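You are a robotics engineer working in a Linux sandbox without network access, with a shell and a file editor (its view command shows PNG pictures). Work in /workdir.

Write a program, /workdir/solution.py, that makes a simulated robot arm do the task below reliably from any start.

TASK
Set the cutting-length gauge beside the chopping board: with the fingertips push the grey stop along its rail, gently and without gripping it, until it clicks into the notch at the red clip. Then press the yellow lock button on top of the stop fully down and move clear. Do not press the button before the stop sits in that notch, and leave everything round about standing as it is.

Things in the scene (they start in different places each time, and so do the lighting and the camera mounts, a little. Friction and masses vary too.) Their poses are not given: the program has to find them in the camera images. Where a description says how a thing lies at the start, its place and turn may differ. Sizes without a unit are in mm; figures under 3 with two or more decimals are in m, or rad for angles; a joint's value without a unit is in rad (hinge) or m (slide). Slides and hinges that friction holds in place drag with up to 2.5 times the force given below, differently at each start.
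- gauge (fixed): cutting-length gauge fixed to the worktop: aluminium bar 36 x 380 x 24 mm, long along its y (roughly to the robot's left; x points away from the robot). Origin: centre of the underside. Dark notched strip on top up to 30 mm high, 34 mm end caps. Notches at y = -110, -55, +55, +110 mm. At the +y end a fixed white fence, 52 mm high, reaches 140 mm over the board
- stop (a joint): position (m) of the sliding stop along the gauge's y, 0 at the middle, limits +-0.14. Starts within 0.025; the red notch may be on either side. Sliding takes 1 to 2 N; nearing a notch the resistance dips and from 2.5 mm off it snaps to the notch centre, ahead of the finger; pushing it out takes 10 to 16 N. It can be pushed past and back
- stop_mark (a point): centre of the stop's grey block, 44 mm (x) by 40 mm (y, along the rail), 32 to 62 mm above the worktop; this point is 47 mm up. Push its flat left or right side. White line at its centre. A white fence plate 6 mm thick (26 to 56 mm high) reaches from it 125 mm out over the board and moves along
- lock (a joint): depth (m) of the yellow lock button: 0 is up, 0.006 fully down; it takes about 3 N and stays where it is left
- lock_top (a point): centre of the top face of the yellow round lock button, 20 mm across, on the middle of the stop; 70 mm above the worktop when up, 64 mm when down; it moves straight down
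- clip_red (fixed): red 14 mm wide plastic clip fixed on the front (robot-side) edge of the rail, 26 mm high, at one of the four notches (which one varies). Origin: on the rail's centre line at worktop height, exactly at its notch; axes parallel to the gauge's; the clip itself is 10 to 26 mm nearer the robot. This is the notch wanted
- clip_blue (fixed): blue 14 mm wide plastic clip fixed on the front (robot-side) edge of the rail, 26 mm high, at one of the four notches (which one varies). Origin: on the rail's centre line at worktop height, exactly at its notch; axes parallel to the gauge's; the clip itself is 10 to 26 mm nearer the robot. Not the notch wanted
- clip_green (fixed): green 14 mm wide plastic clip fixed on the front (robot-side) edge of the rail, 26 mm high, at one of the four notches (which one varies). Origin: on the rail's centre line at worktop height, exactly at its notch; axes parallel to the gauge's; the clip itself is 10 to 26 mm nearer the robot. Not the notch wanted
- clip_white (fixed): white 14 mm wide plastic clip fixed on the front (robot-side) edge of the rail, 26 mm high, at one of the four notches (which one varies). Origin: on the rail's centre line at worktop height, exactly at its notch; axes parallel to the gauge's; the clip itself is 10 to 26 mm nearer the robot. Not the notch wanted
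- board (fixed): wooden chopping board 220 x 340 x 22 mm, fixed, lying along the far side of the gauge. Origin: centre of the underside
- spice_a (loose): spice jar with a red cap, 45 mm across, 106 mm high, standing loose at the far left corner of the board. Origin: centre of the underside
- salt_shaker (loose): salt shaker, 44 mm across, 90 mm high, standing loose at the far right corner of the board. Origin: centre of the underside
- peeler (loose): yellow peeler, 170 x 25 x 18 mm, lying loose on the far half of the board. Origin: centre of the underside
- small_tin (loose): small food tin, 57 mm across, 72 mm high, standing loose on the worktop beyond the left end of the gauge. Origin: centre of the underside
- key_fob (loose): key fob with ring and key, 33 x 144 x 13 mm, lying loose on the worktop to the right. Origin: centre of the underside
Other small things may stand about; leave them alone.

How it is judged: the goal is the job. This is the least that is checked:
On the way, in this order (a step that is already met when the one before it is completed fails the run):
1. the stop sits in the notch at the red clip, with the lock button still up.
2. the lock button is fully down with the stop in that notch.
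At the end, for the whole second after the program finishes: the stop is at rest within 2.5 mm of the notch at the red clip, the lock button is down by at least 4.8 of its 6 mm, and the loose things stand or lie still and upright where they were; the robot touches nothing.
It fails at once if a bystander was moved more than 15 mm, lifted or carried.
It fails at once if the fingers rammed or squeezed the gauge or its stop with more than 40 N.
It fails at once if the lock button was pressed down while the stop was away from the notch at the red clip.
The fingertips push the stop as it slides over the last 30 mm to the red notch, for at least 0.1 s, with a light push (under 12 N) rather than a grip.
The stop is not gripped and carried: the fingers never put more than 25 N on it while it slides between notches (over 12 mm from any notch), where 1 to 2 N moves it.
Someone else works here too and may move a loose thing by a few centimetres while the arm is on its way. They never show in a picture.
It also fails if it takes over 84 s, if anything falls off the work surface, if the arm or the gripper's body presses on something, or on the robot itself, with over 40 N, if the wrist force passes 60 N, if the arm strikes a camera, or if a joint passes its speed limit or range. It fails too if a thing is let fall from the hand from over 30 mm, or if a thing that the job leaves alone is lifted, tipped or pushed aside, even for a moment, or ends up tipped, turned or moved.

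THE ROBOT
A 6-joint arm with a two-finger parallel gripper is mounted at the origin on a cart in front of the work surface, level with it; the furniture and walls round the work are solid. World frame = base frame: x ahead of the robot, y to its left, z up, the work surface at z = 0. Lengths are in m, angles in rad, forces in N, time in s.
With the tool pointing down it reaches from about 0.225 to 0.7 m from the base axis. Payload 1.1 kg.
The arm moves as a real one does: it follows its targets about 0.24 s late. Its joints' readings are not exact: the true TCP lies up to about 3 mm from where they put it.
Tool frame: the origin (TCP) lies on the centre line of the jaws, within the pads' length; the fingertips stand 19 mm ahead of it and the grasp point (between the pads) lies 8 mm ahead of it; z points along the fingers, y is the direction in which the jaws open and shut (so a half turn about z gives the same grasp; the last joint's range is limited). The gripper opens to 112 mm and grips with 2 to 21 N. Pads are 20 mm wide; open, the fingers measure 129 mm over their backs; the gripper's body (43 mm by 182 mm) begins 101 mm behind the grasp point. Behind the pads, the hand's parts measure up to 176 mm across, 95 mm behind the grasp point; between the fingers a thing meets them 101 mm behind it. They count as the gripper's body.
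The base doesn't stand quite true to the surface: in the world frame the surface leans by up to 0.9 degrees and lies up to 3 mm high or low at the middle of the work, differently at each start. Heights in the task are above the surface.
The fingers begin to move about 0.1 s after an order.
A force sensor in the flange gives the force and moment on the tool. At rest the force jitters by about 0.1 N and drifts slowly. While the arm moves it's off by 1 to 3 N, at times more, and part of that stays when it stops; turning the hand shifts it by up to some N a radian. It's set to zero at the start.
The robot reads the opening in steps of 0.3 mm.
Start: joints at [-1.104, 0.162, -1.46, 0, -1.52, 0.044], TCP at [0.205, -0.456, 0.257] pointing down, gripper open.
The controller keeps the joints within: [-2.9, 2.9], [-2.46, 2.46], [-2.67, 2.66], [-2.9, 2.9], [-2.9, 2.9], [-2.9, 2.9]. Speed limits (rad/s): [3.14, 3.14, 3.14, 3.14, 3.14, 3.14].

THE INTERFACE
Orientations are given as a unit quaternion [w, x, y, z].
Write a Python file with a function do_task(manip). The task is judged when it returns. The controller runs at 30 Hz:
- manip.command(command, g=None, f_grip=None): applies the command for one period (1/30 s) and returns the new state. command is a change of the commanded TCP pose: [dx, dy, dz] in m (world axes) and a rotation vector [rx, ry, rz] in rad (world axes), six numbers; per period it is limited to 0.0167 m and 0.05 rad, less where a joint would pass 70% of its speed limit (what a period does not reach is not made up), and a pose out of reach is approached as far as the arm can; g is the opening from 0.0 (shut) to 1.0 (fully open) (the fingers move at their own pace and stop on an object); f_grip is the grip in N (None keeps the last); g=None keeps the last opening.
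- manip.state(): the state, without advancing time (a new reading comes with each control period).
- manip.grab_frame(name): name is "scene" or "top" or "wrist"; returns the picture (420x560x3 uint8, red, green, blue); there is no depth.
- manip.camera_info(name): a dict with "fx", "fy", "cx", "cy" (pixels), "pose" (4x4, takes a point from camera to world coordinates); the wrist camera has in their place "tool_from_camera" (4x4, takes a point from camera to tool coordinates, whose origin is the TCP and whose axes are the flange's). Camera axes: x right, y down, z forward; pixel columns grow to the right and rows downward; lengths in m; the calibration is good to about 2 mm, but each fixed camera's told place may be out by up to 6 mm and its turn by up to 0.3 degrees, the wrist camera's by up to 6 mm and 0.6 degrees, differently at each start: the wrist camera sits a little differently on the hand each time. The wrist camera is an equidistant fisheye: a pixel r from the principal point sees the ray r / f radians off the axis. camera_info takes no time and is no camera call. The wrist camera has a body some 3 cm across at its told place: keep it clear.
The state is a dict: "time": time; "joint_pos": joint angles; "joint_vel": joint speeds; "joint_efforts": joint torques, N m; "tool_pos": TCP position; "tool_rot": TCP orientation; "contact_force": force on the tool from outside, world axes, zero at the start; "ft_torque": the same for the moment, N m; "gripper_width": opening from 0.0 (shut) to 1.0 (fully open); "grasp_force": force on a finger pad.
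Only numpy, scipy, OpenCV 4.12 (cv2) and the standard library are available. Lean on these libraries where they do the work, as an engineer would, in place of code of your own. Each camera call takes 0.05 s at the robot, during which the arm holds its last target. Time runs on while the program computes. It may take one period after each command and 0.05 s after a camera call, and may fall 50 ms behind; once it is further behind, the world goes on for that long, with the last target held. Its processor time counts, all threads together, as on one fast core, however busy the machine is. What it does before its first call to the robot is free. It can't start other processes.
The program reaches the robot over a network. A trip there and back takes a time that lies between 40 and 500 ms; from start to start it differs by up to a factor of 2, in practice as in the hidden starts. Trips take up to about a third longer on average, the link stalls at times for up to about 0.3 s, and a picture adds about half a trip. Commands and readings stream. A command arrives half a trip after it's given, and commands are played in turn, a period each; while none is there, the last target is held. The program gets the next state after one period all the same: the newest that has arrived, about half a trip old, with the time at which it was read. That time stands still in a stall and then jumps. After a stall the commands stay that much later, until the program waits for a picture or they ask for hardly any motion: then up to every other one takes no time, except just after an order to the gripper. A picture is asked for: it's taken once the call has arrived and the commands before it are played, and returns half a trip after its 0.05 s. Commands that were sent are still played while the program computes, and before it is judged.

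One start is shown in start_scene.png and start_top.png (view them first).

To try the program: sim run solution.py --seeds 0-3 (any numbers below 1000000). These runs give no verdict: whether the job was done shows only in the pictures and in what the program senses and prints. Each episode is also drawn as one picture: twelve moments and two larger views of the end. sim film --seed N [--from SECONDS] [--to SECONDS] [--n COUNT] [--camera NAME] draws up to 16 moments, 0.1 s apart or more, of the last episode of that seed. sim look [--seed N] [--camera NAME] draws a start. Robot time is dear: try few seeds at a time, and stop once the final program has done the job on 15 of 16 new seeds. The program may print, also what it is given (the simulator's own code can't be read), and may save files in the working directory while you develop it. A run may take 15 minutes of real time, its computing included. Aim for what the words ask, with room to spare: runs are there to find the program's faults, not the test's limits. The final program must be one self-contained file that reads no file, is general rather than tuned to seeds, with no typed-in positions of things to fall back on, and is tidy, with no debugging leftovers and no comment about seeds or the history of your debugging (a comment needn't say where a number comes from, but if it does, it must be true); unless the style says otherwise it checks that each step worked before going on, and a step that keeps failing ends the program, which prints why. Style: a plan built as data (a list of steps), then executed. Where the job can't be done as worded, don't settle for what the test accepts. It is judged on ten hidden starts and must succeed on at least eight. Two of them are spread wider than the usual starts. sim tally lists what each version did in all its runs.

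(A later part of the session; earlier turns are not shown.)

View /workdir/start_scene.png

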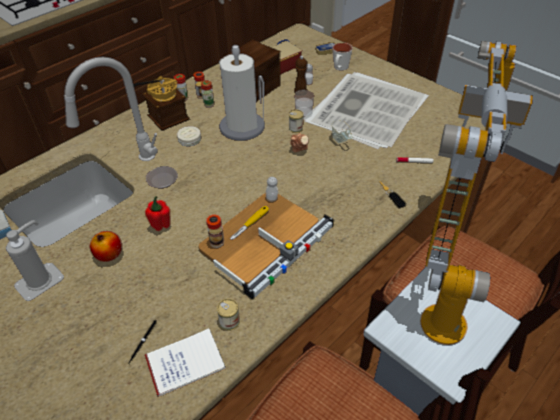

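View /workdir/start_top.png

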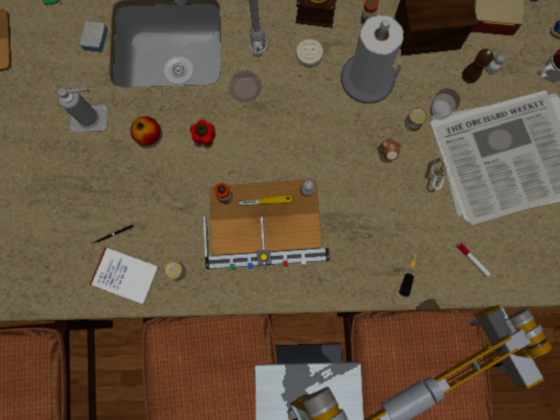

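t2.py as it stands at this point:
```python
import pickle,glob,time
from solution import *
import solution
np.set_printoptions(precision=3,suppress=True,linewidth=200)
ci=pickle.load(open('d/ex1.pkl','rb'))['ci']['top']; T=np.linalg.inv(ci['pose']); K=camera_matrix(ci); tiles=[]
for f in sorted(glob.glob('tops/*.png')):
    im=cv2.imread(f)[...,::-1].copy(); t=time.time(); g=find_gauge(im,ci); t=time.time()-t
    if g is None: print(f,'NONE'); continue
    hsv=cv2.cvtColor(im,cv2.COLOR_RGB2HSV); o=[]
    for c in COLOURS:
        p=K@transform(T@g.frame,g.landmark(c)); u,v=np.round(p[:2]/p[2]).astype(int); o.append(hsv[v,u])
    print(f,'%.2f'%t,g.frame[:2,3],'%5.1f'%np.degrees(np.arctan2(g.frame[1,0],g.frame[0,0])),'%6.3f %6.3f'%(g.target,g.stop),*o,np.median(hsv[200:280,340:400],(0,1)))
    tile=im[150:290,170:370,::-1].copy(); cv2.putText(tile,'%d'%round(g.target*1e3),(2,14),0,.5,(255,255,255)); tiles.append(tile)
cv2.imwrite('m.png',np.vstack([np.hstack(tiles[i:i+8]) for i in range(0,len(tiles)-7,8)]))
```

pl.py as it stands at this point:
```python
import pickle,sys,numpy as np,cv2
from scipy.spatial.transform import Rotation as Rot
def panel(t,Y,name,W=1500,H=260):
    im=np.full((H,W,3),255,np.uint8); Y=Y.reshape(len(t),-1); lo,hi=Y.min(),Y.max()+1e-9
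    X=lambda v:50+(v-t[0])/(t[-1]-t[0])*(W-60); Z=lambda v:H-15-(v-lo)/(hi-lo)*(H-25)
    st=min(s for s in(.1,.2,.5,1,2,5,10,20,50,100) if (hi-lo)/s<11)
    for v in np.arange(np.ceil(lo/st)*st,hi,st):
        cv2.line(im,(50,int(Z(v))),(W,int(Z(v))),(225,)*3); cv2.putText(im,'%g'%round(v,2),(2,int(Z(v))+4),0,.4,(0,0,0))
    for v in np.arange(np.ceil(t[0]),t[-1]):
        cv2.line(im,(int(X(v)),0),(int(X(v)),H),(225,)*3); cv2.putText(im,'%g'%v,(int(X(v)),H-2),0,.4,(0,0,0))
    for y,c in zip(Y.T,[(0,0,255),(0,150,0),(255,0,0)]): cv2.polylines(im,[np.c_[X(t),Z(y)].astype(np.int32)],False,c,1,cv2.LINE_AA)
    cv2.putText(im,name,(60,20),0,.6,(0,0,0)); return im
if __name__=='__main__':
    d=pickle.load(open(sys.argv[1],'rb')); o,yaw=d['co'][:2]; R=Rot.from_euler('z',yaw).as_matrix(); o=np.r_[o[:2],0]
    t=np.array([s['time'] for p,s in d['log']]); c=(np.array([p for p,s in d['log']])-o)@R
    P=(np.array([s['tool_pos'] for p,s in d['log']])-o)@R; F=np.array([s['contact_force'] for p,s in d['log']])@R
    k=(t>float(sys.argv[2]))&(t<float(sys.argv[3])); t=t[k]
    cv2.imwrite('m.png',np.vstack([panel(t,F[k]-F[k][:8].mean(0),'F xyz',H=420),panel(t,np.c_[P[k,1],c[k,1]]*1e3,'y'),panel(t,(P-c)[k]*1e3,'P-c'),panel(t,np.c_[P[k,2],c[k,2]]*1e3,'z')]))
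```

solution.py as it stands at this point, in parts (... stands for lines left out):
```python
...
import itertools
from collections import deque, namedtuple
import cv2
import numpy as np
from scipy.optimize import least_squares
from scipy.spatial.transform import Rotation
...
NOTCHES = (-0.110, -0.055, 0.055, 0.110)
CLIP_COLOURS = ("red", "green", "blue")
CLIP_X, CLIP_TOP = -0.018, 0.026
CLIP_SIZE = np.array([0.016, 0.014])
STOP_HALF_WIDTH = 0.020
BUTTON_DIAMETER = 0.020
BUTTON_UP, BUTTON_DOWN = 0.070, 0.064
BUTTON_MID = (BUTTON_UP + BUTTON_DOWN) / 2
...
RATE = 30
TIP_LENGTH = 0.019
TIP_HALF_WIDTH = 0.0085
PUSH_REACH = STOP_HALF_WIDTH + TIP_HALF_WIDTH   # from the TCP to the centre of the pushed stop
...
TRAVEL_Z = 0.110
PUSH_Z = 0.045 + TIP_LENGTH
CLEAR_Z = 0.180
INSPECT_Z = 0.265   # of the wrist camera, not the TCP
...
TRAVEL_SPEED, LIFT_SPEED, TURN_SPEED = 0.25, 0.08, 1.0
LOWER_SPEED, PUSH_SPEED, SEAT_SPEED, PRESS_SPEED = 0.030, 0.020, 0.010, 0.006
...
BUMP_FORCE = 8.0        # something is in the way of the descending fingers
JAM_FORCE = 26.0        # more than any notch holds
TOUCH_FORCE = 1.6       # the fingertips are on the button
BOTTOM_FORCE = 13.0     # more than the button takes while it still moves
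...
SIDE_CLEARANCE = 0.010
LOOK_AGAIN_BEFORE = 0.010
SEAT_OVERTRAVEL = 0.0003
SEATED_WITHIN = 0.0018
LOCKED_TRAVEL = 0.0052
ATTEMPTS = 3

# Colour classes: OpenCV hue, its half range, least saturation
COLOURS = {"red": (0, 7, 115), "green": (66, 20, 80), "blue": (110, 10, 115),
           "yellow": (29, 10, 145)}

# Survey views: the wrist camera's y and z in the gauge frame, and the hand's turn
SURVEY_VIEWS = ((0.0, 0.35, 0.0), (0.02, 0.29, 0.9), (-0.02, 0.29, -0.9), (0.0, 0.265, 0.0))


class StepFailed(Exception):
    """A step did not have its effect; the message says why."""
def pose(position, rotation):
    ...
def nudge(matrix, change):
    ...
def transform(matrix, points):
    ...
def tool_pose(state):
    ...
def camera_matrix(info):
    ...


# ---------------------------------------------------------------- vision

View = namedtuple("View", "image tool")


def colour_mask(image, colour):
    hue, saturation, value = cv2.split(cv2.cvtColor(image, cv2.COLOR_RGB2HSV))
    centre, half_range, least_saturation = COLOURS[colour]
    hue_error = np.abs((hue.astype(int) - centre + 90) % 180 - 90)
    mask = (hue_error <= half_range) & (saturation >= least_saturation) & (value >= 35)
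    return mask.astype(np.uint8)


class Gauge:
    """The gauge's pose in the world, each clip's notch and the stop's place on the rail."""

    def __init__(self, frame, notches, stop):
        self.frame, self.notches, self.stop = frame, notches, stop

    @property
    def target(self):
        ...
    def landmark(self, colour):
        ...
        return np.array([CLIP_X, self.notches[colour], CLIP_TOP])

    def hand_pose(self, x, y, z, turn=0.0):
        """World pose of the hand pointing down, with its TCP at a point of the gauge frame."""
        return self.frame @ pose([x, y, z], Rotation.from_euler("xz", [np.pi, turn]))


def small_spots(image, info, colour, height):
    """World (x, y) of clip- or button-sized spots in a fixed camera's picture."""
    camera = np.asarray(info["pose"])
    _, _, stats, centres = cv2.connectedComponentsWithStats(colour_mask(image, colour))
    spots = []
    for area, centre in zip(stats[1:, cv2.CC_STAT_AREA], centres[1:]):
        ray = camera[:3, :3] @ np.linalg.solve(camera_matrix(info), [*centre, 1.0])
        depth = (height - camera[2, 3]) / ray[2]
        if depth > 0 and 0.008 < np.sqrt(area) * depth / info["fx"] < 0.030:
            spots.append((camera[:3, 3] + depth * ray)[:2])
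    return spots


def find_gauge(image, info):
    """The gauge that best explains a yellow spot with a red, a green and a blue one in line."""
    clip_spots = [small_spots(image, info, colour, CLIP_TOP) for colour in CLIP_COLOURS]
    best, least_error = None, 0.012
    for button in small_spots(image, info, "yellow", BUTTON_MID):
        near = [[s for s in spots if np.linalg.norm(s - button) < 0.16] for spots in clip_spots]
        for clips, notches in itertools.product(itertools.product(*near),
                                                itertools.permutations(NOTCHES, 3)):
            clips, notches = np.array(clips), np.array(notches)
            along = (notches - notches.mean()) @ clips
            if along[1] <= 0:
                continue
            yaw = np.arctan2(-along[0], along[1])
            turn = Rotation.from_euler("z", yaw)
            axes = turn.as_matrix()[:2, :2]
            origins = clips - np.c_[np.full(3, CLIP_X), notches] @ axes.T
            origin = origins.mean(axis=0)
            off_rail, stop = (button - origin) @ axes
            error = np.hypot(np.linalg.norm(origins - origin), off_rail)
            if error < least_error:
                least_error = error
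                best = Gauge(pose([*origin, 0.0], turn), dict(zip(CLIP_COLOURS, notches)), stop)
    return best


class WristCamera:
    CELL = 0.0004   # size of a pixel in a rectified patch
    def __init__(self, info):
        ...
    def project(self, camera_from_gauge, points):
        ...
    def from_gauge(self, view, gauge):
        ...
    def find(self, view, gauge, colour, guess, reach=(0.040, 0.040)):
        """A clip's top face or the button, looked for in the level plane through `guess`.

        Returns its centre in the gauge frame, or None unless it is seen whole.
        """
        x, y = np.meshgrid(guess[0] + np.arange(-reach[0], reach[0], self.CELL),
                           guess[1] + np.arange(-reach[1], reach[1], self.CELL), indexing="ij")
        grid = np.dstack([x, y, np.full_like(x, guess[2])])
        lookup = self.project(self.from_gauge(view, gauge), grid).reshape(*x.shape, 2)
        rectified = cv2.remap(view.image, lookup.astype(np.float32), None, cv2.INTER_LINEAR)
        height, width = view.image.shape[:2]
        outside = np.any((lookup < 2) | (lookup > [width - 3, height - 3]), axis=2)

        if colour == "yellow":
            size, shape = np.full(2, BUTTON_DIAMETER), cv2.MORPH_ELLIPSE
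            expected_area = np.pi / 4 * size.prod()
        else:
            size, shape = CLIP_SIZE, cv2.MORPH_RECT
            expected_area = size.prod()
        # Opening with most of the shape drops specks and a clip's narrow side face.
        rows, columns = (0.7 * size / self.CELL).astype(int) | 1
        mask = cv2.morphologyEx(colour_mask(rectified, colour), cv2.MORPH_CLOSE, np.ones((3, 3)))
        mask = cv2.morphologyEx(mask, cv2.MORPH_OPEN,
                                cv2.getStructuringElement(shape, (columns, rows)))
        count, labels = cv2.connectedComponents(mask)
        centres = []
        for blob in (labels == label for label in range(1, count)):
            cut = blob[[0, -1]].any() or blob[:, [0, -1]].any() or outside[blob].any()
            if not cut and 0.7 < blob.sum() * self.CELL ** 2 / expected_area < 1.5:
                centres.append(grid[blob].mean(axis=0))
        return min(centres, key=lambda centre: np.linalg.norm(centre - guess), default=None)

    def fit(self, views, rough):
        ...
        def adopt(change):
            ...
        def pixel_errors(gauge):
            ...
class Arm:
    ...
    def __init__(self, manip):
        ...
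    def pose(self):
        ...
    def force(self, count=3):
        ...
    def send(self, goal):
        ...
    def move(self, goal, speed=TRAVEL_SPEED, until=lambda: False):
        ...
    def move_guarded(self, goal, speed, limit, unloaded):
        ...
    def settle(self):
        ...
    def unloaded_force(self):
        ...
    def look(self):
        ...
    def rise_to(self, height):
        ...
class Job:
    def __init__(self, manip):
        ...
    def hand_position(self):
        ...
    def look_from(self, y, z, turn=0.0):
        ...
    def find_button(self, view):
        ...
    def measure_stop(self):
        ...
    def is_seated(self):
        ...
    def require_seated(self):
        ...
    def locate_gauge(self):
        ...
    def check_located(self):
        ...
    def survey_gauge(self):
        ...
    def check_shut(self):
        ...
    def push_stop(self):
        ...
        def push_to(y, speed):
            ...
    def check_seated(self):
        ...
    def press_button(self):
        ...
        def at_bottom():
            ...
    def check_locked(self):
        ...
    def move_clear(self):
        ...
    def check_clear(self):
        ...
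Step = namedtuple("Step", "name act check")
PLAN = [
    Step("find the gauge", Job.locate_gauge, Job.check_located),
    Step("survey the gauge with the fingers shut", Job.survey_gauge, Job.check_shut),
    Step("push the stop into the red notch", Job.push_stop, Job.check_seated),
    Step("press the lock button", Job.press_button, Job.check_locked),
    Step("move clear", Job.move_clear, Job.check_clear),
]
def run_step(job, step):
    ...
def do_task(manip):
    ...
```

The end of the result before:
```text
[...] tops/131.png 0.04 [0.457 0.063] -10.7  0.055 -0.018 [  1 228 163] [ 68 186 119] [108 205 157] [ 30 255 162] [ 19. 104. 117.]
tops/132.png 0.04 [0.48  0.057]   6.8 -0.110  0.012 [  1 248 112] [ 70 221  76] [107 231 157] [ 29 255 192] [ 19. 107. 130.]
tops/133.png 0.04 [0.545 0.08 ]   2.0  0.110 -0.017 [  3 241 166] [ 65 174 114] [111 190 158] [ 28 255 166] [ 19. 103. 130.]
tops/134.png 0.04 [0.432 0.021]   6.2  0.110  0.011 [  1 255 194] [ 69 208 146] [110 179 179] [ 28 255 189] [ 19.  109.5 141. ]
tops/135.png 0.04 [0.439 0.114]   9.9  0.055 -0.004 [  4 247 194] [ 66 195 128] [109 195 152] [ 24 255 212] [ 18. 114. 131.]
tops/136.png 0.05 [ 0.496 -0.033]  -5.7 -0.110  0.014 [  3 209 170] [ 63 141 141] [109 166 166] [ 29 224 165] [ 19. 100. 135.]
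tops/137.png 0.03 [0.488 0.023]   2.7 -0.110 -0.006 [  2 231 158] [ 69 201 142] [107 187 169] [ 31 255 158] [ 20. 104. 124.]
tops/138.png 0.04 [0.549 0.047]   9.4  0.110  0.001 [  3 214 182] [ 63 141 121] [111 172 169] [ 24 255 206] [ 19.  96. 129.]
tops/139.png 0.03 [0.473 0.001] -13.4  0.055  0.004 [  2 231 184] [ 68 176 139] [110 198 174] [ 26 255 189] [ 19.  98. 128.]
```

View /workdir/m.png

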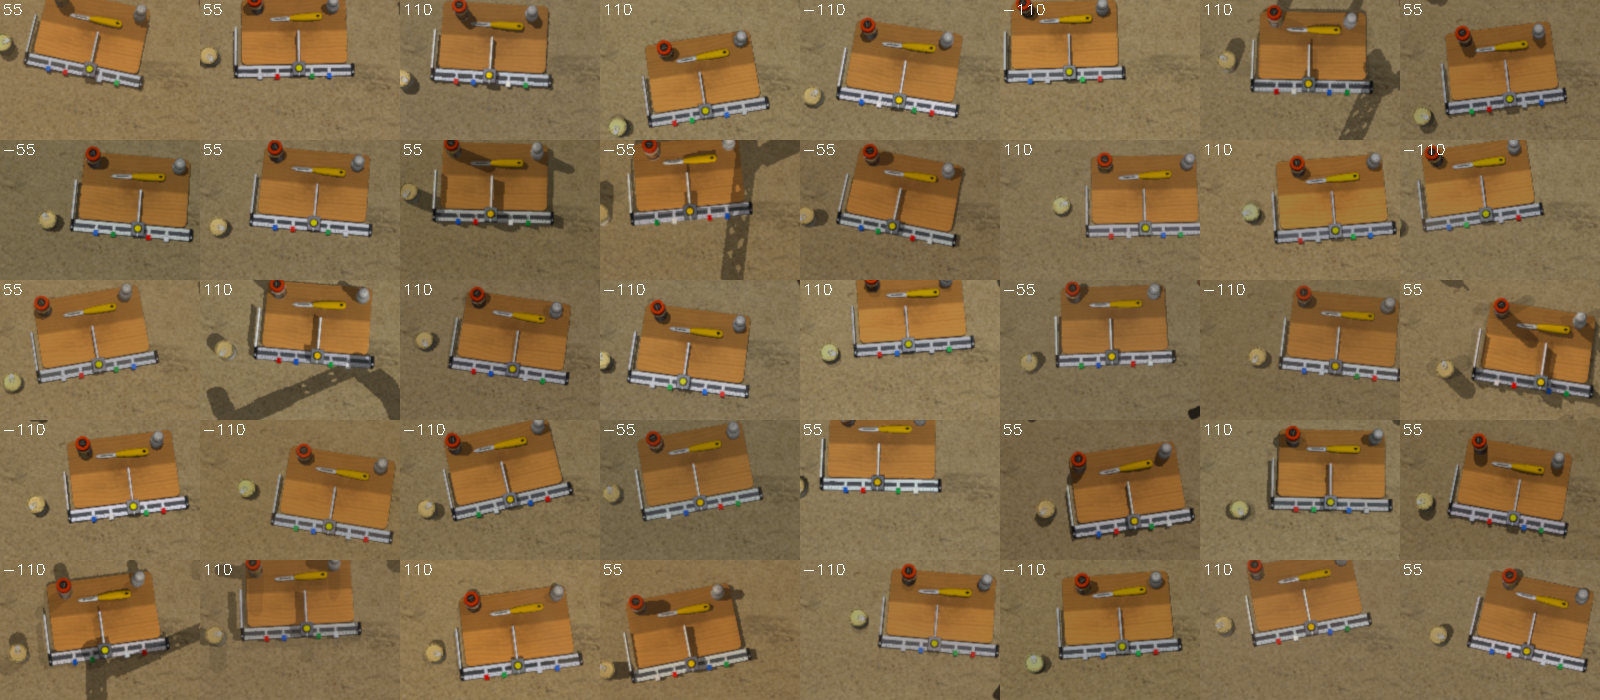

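```bash
cd /workdir; cat solution.py wrap.txt > dev.py; for s in 119 115 132 120; do sim run dev.py --seeds $s; done
```

```text
seed 119: ran (39.95 s, 0.17 s of it while the program computed)
  peaks (forces smoothed over 0.04 s; joint_speed as a share of its limit): {'wrist_N': 1.04, 'joint_speed': 0.35}
  printed:
    find the gauge: done
    survey the gauge with the fingers shut: attempt 1 failed: the wrist camera saw too little of the clips and the button
    survey the gauge with the fingers shut: attempt 2 failed: the wrist camera saw too little of the clips and the button
    survey the gauge with the fingers shut: attempt 3 failed: the wrist camera saw too little of the clips and the button
    Giving up: could not survey the gauge with the fingers shut.
    d/r_263339.pkl {'red': np.float64(-0.11), 'green': np.float64(0.055), 'blue': np.float64(-0.055)}
seed 119 drawn, picture: /workdir/pics/film_5_119.png
1 run
seed 115: ran (44.87 s, 0.14 s of it while the program computed)
  peaks (forces smoothed over 0.04 s; joint_speed as a share of its limit): {'wrist_N': 19.99, 'joint_speed': 0.35}
  printed:
    find the gauge: done
    fit 16 0.1652945624152471 [ 6.1  2.9 -3.3 -0.3 12.3 -5.8 -1.1  1.4 -3.5 -8.   3.5  0.2 -0.6]
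    survey the gauge with the fingers shut: done
    button [  0.  -11.7  67. ] hand [-95.9 -11.8 105.9] t 16.2
    button [  0.4 -98.6  67. ] hand [  0.2 -70.8  63.5] t 26.8
    button [   0.8 -110.6   67. ] hand [ -95.5 -109.9  105.9] t 32.4
    push the stop into the red notch: done
    felt [90.8 84.6]
    button [   0.4 -110.6   67. ] hand [ -95.4 -110.6  105.9] t 41.5
    The button went down 6.2 mm; the stop is 0.6 mm from the red notch.
    press the lock button: done
    move clear: done
    d/r_281151.pkl {'red': np.float64(-0.11), 'green': np.float64(0.055), 'blue': np.float64(0.11)}
seed 115 drawn, picture: /workdir/pics/film_6_115.png
1 run
seed 132: ran (46.28 s, 0.23 s of it while the program computed)
  peaks (forces smoothed over 0.04 s; joint_speed as a share of its limit): {'wrist_N': 20.05, 'joint_speed': 0.36}
  printed:
    find the gauge: done
    fit 16 0.16734326005414202 [-0.4  4.8  2.  -2.4  4.7 -9.7 -3.3 -1.4  1.5  1.3  3.  -0.3 -0. ]
    survey the gauge with the fingers shut: done
    button [ 0.  13.1 67. ] hand [-97.3  10.8 111.5] t 15.6
    button [  0.6 -99.2  67. ] hand [ -1.5 -71.1  63.4] t 27.4
    button [   1.1 -110.8   67. ] hand [ -97.3 -112.1  111.5] t 34.0
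    push the stop into the red notch: done
    felt [88.9 82.6]
    button [   0.6 -110.8   67. ] hand [ -97.1 -112.9  111.5] t 43.1
    The button went down 6.2 mm; the stop is 0.8 mm from the red notch.
    press the lock button: done
    move clear: done
    d/r_275766.pkl {'red': np.float64(-0.11), 'green': np.float64(0.055), 'blue': np.float64(0.11)}
seed 132 drawn, picture: /workdir/pics/film_7_132.png
1 run
seed 120: ran (45.13 s, 0.12 s of it while the program computed)
  peaks (forces smoothed over 0.04 s; joint_speed as a share of its limit): {'wrist_N': 20.16, 'joint_speed': 0.35}
  printed:
    find the gauge: done
    fit 16 0.1294729180354568 [  6.3   8.2  -1.8  -1.5  13.6 -17.6   1.6  -0.2  -2.2  -5.    1.9  -0.2
       0. ]
    survey the gauge with the fingers shut: done
    button [-0.3 18.4 67. ] hand [-97.2  21.3 107.6] t 15.6
    button [ -1.1 100.3  67. ] hand [-1.3 71.1 63.1] t 25.6
    button [ -1.8 111.   67. ] hand [-97.1 113.  107.6] t 32.0
    push the stop into the red notch: done
    felt [87.2 80.9]
    button [ -2.1 111.1  67. ] hand [-97.  114.1 107.6] t 42.1
    The button went down 6.3 mm; the stop is 1.1 mm from the red notch.
    press the lock button: done
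    move clear: done
    d/r_299673.pkl {'red': np.float64(0.11), 'green': np.float64(-0.11), 'blue': np.float64(0.055)}
seed 120 drawn, picture: /workdir/pics/film_8_120.png
1 run
```

```bash
cd /workdir; python3 -c "
import pickle,cv2,numpy as np
a=[p[1] for p in pickle.load(open('d/r_263339.pkl','rb'))['pics'][:4]]+[p[1] for p in pickle.load(open('d/r_281151.pkl','rb'))['pics'][2:4]]
cv2.imwrite('m.png',np.vstack([np.hstack(a[:3]),np.hstack(a[3:])])[...,::-1])
"
cat > t3.py <<'E'
import pickle,glob,sys
from solution import *
np.set_printoptions(precision=1,suppress=True,linewidth=200)
for f in sys.argv[1:]:
    d=pickle.load(open(f,'rb')); g=find_gauge(d['top'],d['ci']['top']); c=WristCamera(d['ci']['wrist']); print(f)
    for p in d['pics'][:4]:
        v=View(p[1],tool_pose(p[2])); print([None if (r:=c.find(v,g,k,g.landmark(k))) is None else (r-g.landmark(k))[:2]*1e3 for k in COLOURS])
E
python3 t3.py d/r_263339.pkl
```

View /workdir/m.png

```text
d/r_263339.pkl
[array([-6. , -8.6]), array([-4.3, -8.2]), array([-5.2, -8.4]), None]
[array([ -0.2, -14.4]), array([  1.6, -13.4]), array([  0.6, -14.2]), None]
[array([-5., -1.]), array([-3.2, -0.4]), array([-4.2, -1.2]), None]
[array([-5.5, -8.8]), array([-3.8, -8. ]), array([-4.8, -8.6]), None]
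```

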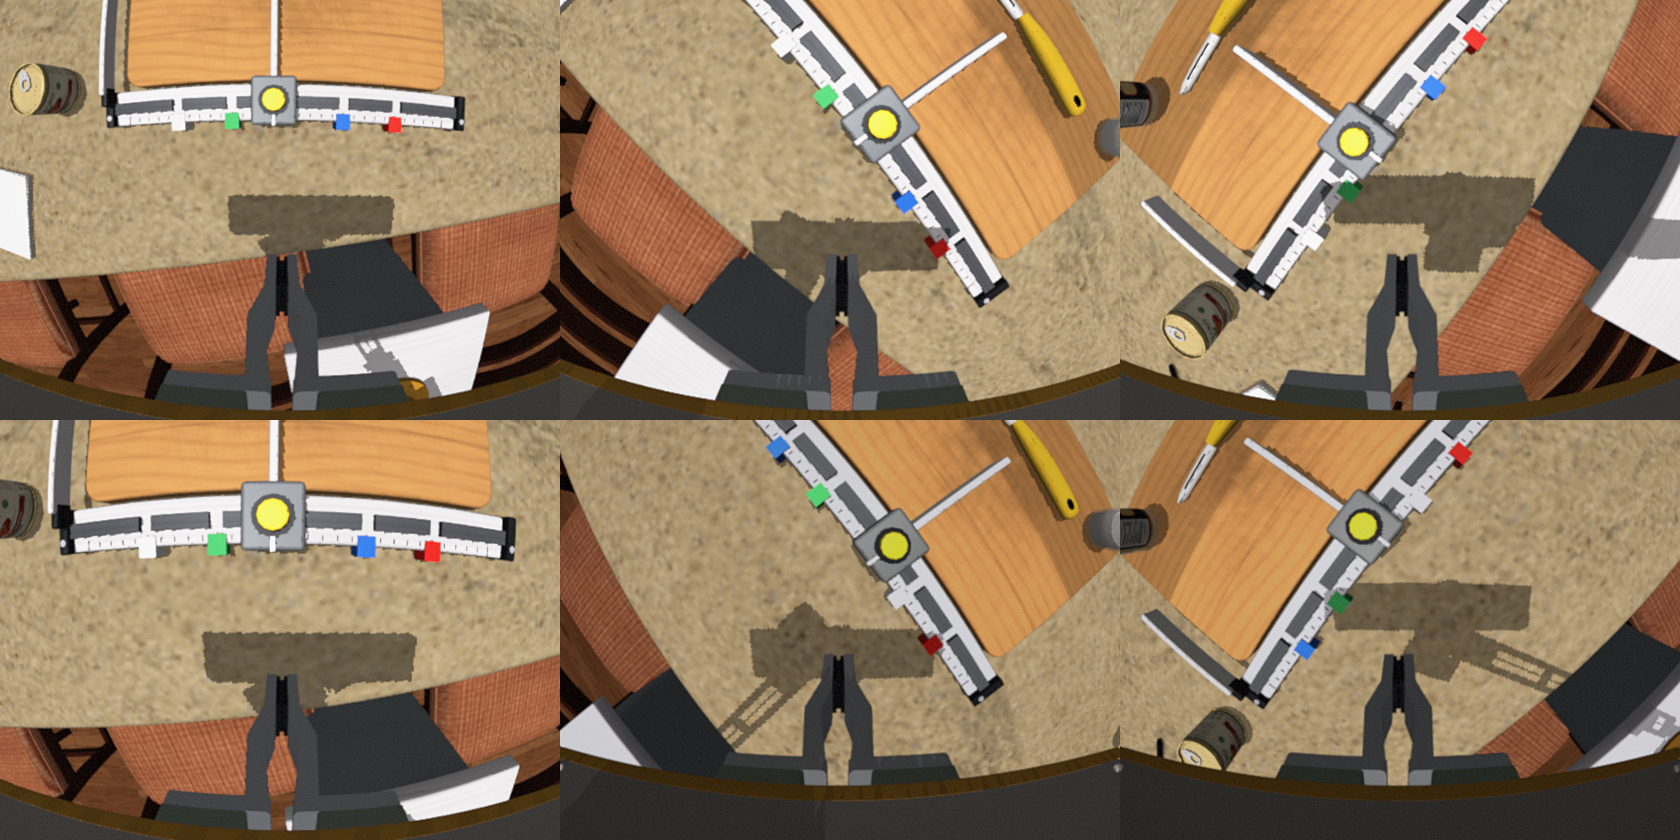

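```bash
cd /workdir; python3 - <<'E'
s=open('solution.py').read()
s=s.replace('''# Colour classes: OpenCV hue, its half range, least saturation
COLOURS = {"red": (0, 7, 115), "green": (66, 20, 80), "blue": (110, 10, 115),
           "yellow": (29, 10, 145)}
''','''# Colours: OpenCV hue and its half range. Glare pales them, so several saturations are tried.
COLOURS = {"red": (0, 7), "green": (66, 20), "blue": (108, 12), "yellow": (29, 10)}
LEAST_SATURATIONS = (160, 135, 110, 85, 65, 45)
''')
a=s.index("def colour_mask"); b=s.index("class Gauge")
s=s[:a]+'''def colour_masks(image, colour):
    """Masks of a colour, from the strictest saturation limit to the most lenient."""
    hue, saturation, value = cv2.split(cv2.cvtColor(image, cv2.COLOR_RGB2HSV))
    centre, half_range = COLOURS[colour]
    right_hue = (np.abs((hue.astype(int) - centre + 90) % 180 - 90) <= half_range) & (value >= 30)
    return [(right_hue & (saturation >= least)).astype(np.uint8) for least in LEAST_SATURATIONS]


'''+s[b:]
a=s.index("    _, _, stats, centres = "); b=s.index("def find_gauge")
s=s[:a]+'''    spots = []
    for mask in colour_masks(image, colour):
        _, _, stats, centres = cv2.connectedComponentsWithStats(mask)
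        pixels = np.c_[centres, np.ones(len(centres))]
        rays = pixels @ (camera[:3, :3] @ np.linalg.inv(camera_matrix(info))).T
        depths = (height - camera[2, 3]) / rays[:, 2]
        sizes = np.sqrt(stats[:, cv2.CC_STAT_AREA]) * depths / info["fx"]
        places = (camera[:3, 3] + depths[:, None] * rays)[:, :2]
        for place in places[(sizes > 0.6 * size) & (sizes < 1.5 * size)]:
            if not spots or np.linalg.norm(spots - place, axis=1).min() > size / 2:
                spots.append(place)
    return np.reshape(spots, (-1, 2))


'''+s[b:]
s=s.replace('def small_spots(image, info, colour, height):\n    """World (x, y) of clip- or button-sized spots in a fixed camera\'s picture."""','def small_spots(image, info, colour, height, size):\n    """World (x, y) of the spots of about `size` in a fixed camera\'s picture."""')
s=s.replace('''    clip_spots = [small_spots(image, info, colour, CLIP_TOP) for colour in CLIP_COLOURS]''','''    clip_spots = [small_spots(image, info, colour, CLIP_TOP, CLIP_SIZE.mean())
                  for colour in CLIP_COLOURS]''')
s=s.replace('"yellow", BUTTON_MID):\n        near = [[s for s in spots if np.linalg.norm(s - button) < 0.16] for spots in clip_spots]','"yellow", BUTTON_MID, BUTTON_DIAMETER):\n        near = [spots[np.linalg.norm(spots - button, axis=1) < 0.16] for spots in clip_spots]')
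a=s.index("        mask = cv2.morphologyEx(colour_mask("); b=s.index("    def fit(")
s=s[:a]+'''        core = cv2.getStructuringElement(shape, (columns, rows))
        found = []
        for mask in colour_masks(rectified, colour):
            mask = cv2.morphologyEx(mask, cv2.MORPH_CLOSE, np.ones((3, 3)))
            count, labels = cv2.connectedComponents(cv2.morphologyEx(mask, cv2.MORPH_OPEN, core))
            blobs = [labels == label for label in range(1, count)]
            centres = [grid[blob].mean(axis=0) for blob in blobs if not edge[blob].any()
                       and 0.7 < blob.sum() * self.CELL ** 2 / expected_area < 1.5]
            if centres:
                found.append(min(centres, key=lambda centre: np.linalg.norm(centre - guess)))
        return np.median(found, axis=0) if found else None

'''+s[b:]
s=s.replace('''        outside = np.any((lookup < 2) | (lookup > [width - 3, height - 3]), axis=2)
''','''        edge = np.any((lookup < 2) | (lookup > [width - 3, height - 3]), axis=2)
        edge[[0, -1]] = edge[:, [0, -1]] = True
''')
open('solution.py','w').write(s)
E
python3 t2.py | cut -c1-70 > t2new.txt; grep -c NONE t2new.txt; cat t2new.txt | head -40
cat > t4.py <<'E'
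import pickle,glob,sys,time,io,contextlib
from solution import *
np.set_printoptions(precision=1,suppress=True,linewidth=200)
mods={'id':lambda i:i,'glare':lambda i:np.clip(i*.9+60,0,255),'dark':lambda i:i*.5,'bright':lambda i:np.clip(i*1.35,0,255),'warm':lambda i:np.clip(i*[1.08,1,.88],0,255),'cool':lambda i:np.clip(i*[.9,1,1.1],0,255)}
for f in sorted(glob.glob('d/r_*.pkl')):
    d=pickle.load(open(f,'rb')); print(f)
    for n,m in mods.items():
        M=lambda i:m(i.astype(float)).astype(np.uint8)
        t=time.time(); g=find_gauge(M(d['top']),d['ci']['top']); t=time.time()-t; c=WristCamera(d['ci']['wrist'])
        if g is None: print('  ',n,'NO TOP'); continue
        V=[View(M(p[1]),tool_pose(p[2])) for p in d['pics']]
        try:
            with contextlib.redirect_stdout(io.StringIO()) as o: g=c.fit(V[:4],g)
        except StepFailed as e: print('  ',n,e); continue
        r=[c.find(v,g,'yellow',np.array([0,0,BUTTON_MID]),(.022,.16)) for v in V[4:9]]
        print('  %-6s %.2f'%(n,t),o.getvalue()[:11],g.frame[:3,3]*1e3,g.target,[None if x is None else round(float(x[1])*1e3,1) for x in r])
E
python3 t4.py
```

```text
0
tops/100.png 0.13 [0.548 0.135] -12.7  0.055 -0.021 [  3 204 186] [ 65
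tops/101.png 0.05 [0.545 0.102]   0.3  0.055 -0.016 [  1 240 186] [ 69
tops/102.png 0.05 [0.524 0.112]  -4.4  0.110  0.004 [  2 193 190] [ 67
tops/103.png 0.05 [0.417 0.059]   8.2  0.110  0.009 [  1 212 185] [ 71
tops/104.png 0.04 [0.448 0.094] -10.1 -0.110 -0.005 [  2 221 196] [ 70
tops/105.png 0.04 [0.535 0.193]   0.6 -0.110 -0.017 [  2 184 187] [ 69
tops/106.png 0.06 [0.496 0.049]  -1.8  0.110  0.010 [  0 255 164] [ 72
tops/107.png 0.05 [0.45  0.067]   6.2  0.055 -0.011 [  1 242 158] [ 71
tops/108.png 0.04 [ 0.483 -0.012]  -6.0 -0.055 -0.018 [  1 251 180] [ 
tops/109.png 0.05 [0.499 0.051]  -6.7  0.055 -0.008 [  2 228 189] [ 70
tops/110.png 0.06 [0.527 0.105]  -2.7  0.055  0.007 [  2 255 162] [ 69
tops/111.png 0.09 [0.537 0.11 ]   4.1 -0.055  0.004 [  0 255 180] [ 71
tops/112.png 0.06 [0.488 0.095] -12.5 -0.055  0.013 [  2 244 166] [ 71
tops/113.png 0.05 [ 0.483 -0.056]   0.3  0.110  0.003 [  2 194 175] [ 
tops/114.png 0.06 [ 0.475 -0.023]   3.8  0.110 -0.000 [  2 196 160] [ 
tops/115.png 0.07 [0.527 0.137]   6.2 -0.110 -0.011 [  2 220 162] [ 64
tops/116.png 0.07 [0.494 0.092]   9.0  0.055 -0.005 [  3 205 177] [ 65
tops/117.png 0.05 [0.523 0.041]  -6.0  0.110 -0.010 [  1 255 172] [ 70
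tops/118.png 0.04 [0.484 0.057]  -8.8  0.110 -0.011 [  1 235 162] [ 70
tops/119.png 0.04 [0.443 0.123]  -8.8 -0.110  0.013 [  1 189 202] [ 68
tops/120.png 0.04 [0.558 0.04 ]   3.3  0.110  0.017 [  1 207 181] [ 70
tops/121.png 0.04 [0.519 0.035]   0.5 -0.055  0.013 [  2 220 169] [ 67
tops/122.png 0.04 [ 0.486 -0.038]  -7.4 -0.110  0.015 [  2 210 177] [ 
tops/123.png 0.04 [ 0.444 -0.013]  -9.8  0.055 -0.025 [  1 255 197] [ 
tops/124.png 0.05 [ 0.485 -0.002]   5.5 -0.110 -0.016 [  2 235 191] [ 
tops/125.png 0.04 [ 0.427 -0.012] -10.2 -0.110  0.010 [  3 206 166] [ 
tops/126.png 0.03 [0.511 0.047]  11.7 -0.110  0.006 [  2 255 178] [ 70
tops/127.png 0.05 [0.504 0.078]   9.1 -0.055  0.005 [  2 223 176] [ 67
tops/128.png 0.04 [0.565 0.143]  -1.8  0.055  0.008 [  2 244 191] [ 70
tops/129.png 0.05 [ 0.442 -0.017]   7.4  0.055 -0.002 [  1 226 167] [ 
tops/130.png 0.04 [ 0.501 -0.012]  -2.1  0.110  0.004 [  2 201 170] [ 
tops/131.png 0.06 [0.457 0.063] -10.9  0.055 -0.018 [  1 228 163] [ 68
tops/132.png 0.08 [0.48  0.057]   6.7 -0.110  0.013 [  1 248 112] [ 70
tops/133.png 0.05 [0.544 0.08 ]   2.1  0.110 -0.017 [  3 240 165] [ 65
tops/134.png 0.05 [0.432 0.02 ]   6.5  0.110  0.011 [  1 255 194] [ 69
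tops/135.png 0.12 [0.438 0.114]   9.9  0.055 -0.004 [  4 247 194] [ 65
tops/136.png 0.04 [ 0.495 -0.033]  -6.2 -0.110  0.014 [  3 208 168] [ 
tops/137.png 0.06 [0.488 0.023]   2.7 -0.110 -0.007 [  2 226 160] [ 69
tops/138.png 0.04 [0.549 0.047]   9.5  0.110  0.002 [  3 218 186] [ 63
tops/139.png 0.03 [0.473 0.001] -13.3  0.055  0.004 [  2 231 184] [ 69
d/r_263339.pkl
  id     0.05 fit 16 0.10 [473.3 109.1   0.2] -0.11 [13.5, 13.2, 13.5, 13.4, 13.5]
  glare  0.03 fit 16 0.10 [473.3 109.    0.3] -0.11 [13.5, 13.2, 13.5, 13.4, 13.5]
  dark   0.03 fit 16 0.10 [473.3 109.1   0.2] -0.11 [13.5, 13.2, 13.5, 13.4, 13.5]
  bright 0.03 fit 16 0.10 [473.3 109.    0.2] -0.11 [13.5, 13.2, 13.5, 13.5, 13.6]
  warm   0.05 fit 16 0.09 [473.5 109.    0.4] -0.11 [13.6, 13.3, 13.5, 13.5, 13.6]
  cool   0.14 fit 16 0.10 [473.4 109.    0.3] -0.11 [13.5, 13.2, 13.4, 13.4, 13.4]
d/r_275766.pkl
  id     0.07 fit 16 0.17 [494.7  38.9   2.1] -0.11 [12.6, 12.9, -99.6, -111.0, -111.0]
  glare  0.03 fit 16 0.17 [494.6  38.9   2. ] -0.11 [12.7, 13.0, -99.6, -110.9, -110.9]
  dark   0.08 fit 16 0.16 [494.6  38.9   2. ] -0.11 [12.6, 12.8, -99.6, -111.0, -111.1]
  bright 0.08 fit 16 0.18 [494.6  38.9   2. ] -0.11 [12.6, 12.9, -99.7, -111.0, -111.0]
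  warm   0.04 fit 16 0.18 [494.8  39.    2.1] -0.11 [12.6, 12.8, -99.6, -111.0, -111.0]
  cool   0.05 fit 16 0.18 [494.6  38.9   2.1] -0.11 [12.6, 12.9, -99.6, -110.9, -111.0]
d/r_281151.pkl
  id     0.04 fit 16 0.15 [560.3 147.2  -3.2] -0.11 [-11.9, -11.8, -98.6, -110.8, -110.7]
  glare  0.14 fit 16 0.16 [560.3 147.2  -3.2] -0.11 [-11.9, -11.8, -98.7, -110.8, -110.8]
  dark   0.03 fit 16 0.16 [560.3 147.2  -3.2] -0.11 [-11.9, -11.8, -98.8, -110.8, -110.8]
  bright 0.04 fit 16 0.15 [560.3 147.3  -3.3] -0.11 [-12.0, -11.8, -98.8, -110.8, -110.8]
  warm   0.12 fit 16 0.15 [560.5 147.3  -3.2] -0.11 [-11.9, -11.8, -98.7, -110.7, -110.7]
  cool   0.19 fit 16 0.15 [560.3 147.2  -3.2] -0.11 [-12.0, -11.9, -98.8, -110.8, -110.8]
d/r_299673.pkl
  id     0.03 fit 16 0.25 [578.   21.5  -1.7] 0.11 [18.3, 16.9, 18.3, 100.4, 110.5]
  glare  0.05 fit 16 0.25 [578.   21.5  -1.7] 0.11 [18.3, 16.9, 18.3, 100.4, 110.4]
  dark   0.03 fit 16 0.24 [578.   21.5  -1.7] 0.11 [18.4, 17.0, 18.4, 100.7, 110.6]
  bright 0.03 fit 16 0.24 [578.   21.4  -1.7] 0.11 [18.5, 17.0, 18.5, 100.6, 110.6]
  warm   0.12 fit 16 0.26 [578.1  21.4  -1.7] 0.11 [18.3, 16.9, 18.3, 100.5, 110.4]
  cool   0.07 fit 16 0.25 [578.   21.4  -1.6] 0.11 [18.3, 16.9, 18.3, 100.4, 110.5]
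d/r_540959.pkl
  id     0.03 fit 16 0.10 [496.8 -10.4  -0.8] -0.055 [0.6, -44.0, -56.0, -53.9, -52.4]
  glare  0.03 fit 16 0.11 [496.8 -10.4  -0.8] -0.055 [0.7, -43.8, -55.9, -53.9, -52.3]
  dark   0.03 fit 16 0.09 [496.8 -10.4  -0.9] -0.055 [0.8, -44.1, -55.9, -54.3, -52.3]
  bright 0.03 fit 16 0.11 [496.8 -10.4  -0.9] -0.055 [0.6, -44.0, -56.0, -53.8, -52.4]
  warm   0.04 fit 16 0.09 [497.  -10.4  -0.8] -0.055 [0.7, -43.9, -55.8, -53.8, -52.3]
  cool   0.04 fit 16 0.13 [496.8 -10.3  -0.8] -0.055 [0.6, -43.9, -56.0, -53.7, -52.2]
```

```bash
cd /workdir; cat > t5.py <<'E'
import pickle,glob,sys,time,io,contextlib
from solution import *
np.set_printoptions(precision=1,suppress=True,linewidth=200)
for f in sorted(glob.glob('d/r_*.pkl')):
    d=pickle.load(open(f,'rb'))
    if '263339' in f: continue
    g=find_gauge(d['top'],d['ci']['top']); c=WristCamera(d['ci']['wrist']); V=[View(p[1],tool_pose(p[2])) for p in d['pics']]
    with contextlib.redirect_stdout(io.StringIO()) as o: g=c.fit(V[:4],g)
    v=V[-1]; b=c.find(v,g,'yellow',np.array([0,0,BUTTON_MID]),(.022,.16))
    x,y=np.meshgrid(np.arange(-.03,-.02,.0002),g.target+np.arange(-.015,.015,.0002),indexing='ij'); G=np.dstack([x,y,x*0+.026])
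    r=cv2.remap(v.image,c.project(c.from_gauge(v,g),G).reshape(*x.shape,2).astype('f4'),None,1); m=colour_masks(r,'red')[2]>0
    ys=y[0][m.sum(0)>3]
    print(f,g.target,'btn %.1f'%((b[1]-g.target)*1e3),'sliver %.1f w %.1f'%(((ys[0]+ys[-1])/2-g.target)*1e3,np.ptp(ys)*1e3),[(float(g.notches[k]),None if (q:=c.find(v,g,k,g.landmark(k))) is None else round(float(q[1]-g.notches[k])*1e3,1)) for k in('green','blue')])
E
python3 t5.py; python3 pl.py d/r_299673.pkl 17 41
```

View /workdir/m.png

```text
d/r_275766.pkl -0.11 btn -1.0 sliver -0.9 w 14.2 [(0.055, -0.4), (0.11, -0.3)]
d/r_281151.pkl -0.11 btn -0.7 sliver -0.7 w 14.2 [(0.055, -0.9), (0.11, -0.8)]
d/r_299673.pkl 0.11 btn 1.1 sliver 0.9 w 14.6 [(-0.11, 0.2), (0.055, 0.8)]
d/r_540959.pkl -0.055 btn -0.8 sliver -0.8 w 14.4 [(0.11, -0.2), (0.055, -0.4)]
```

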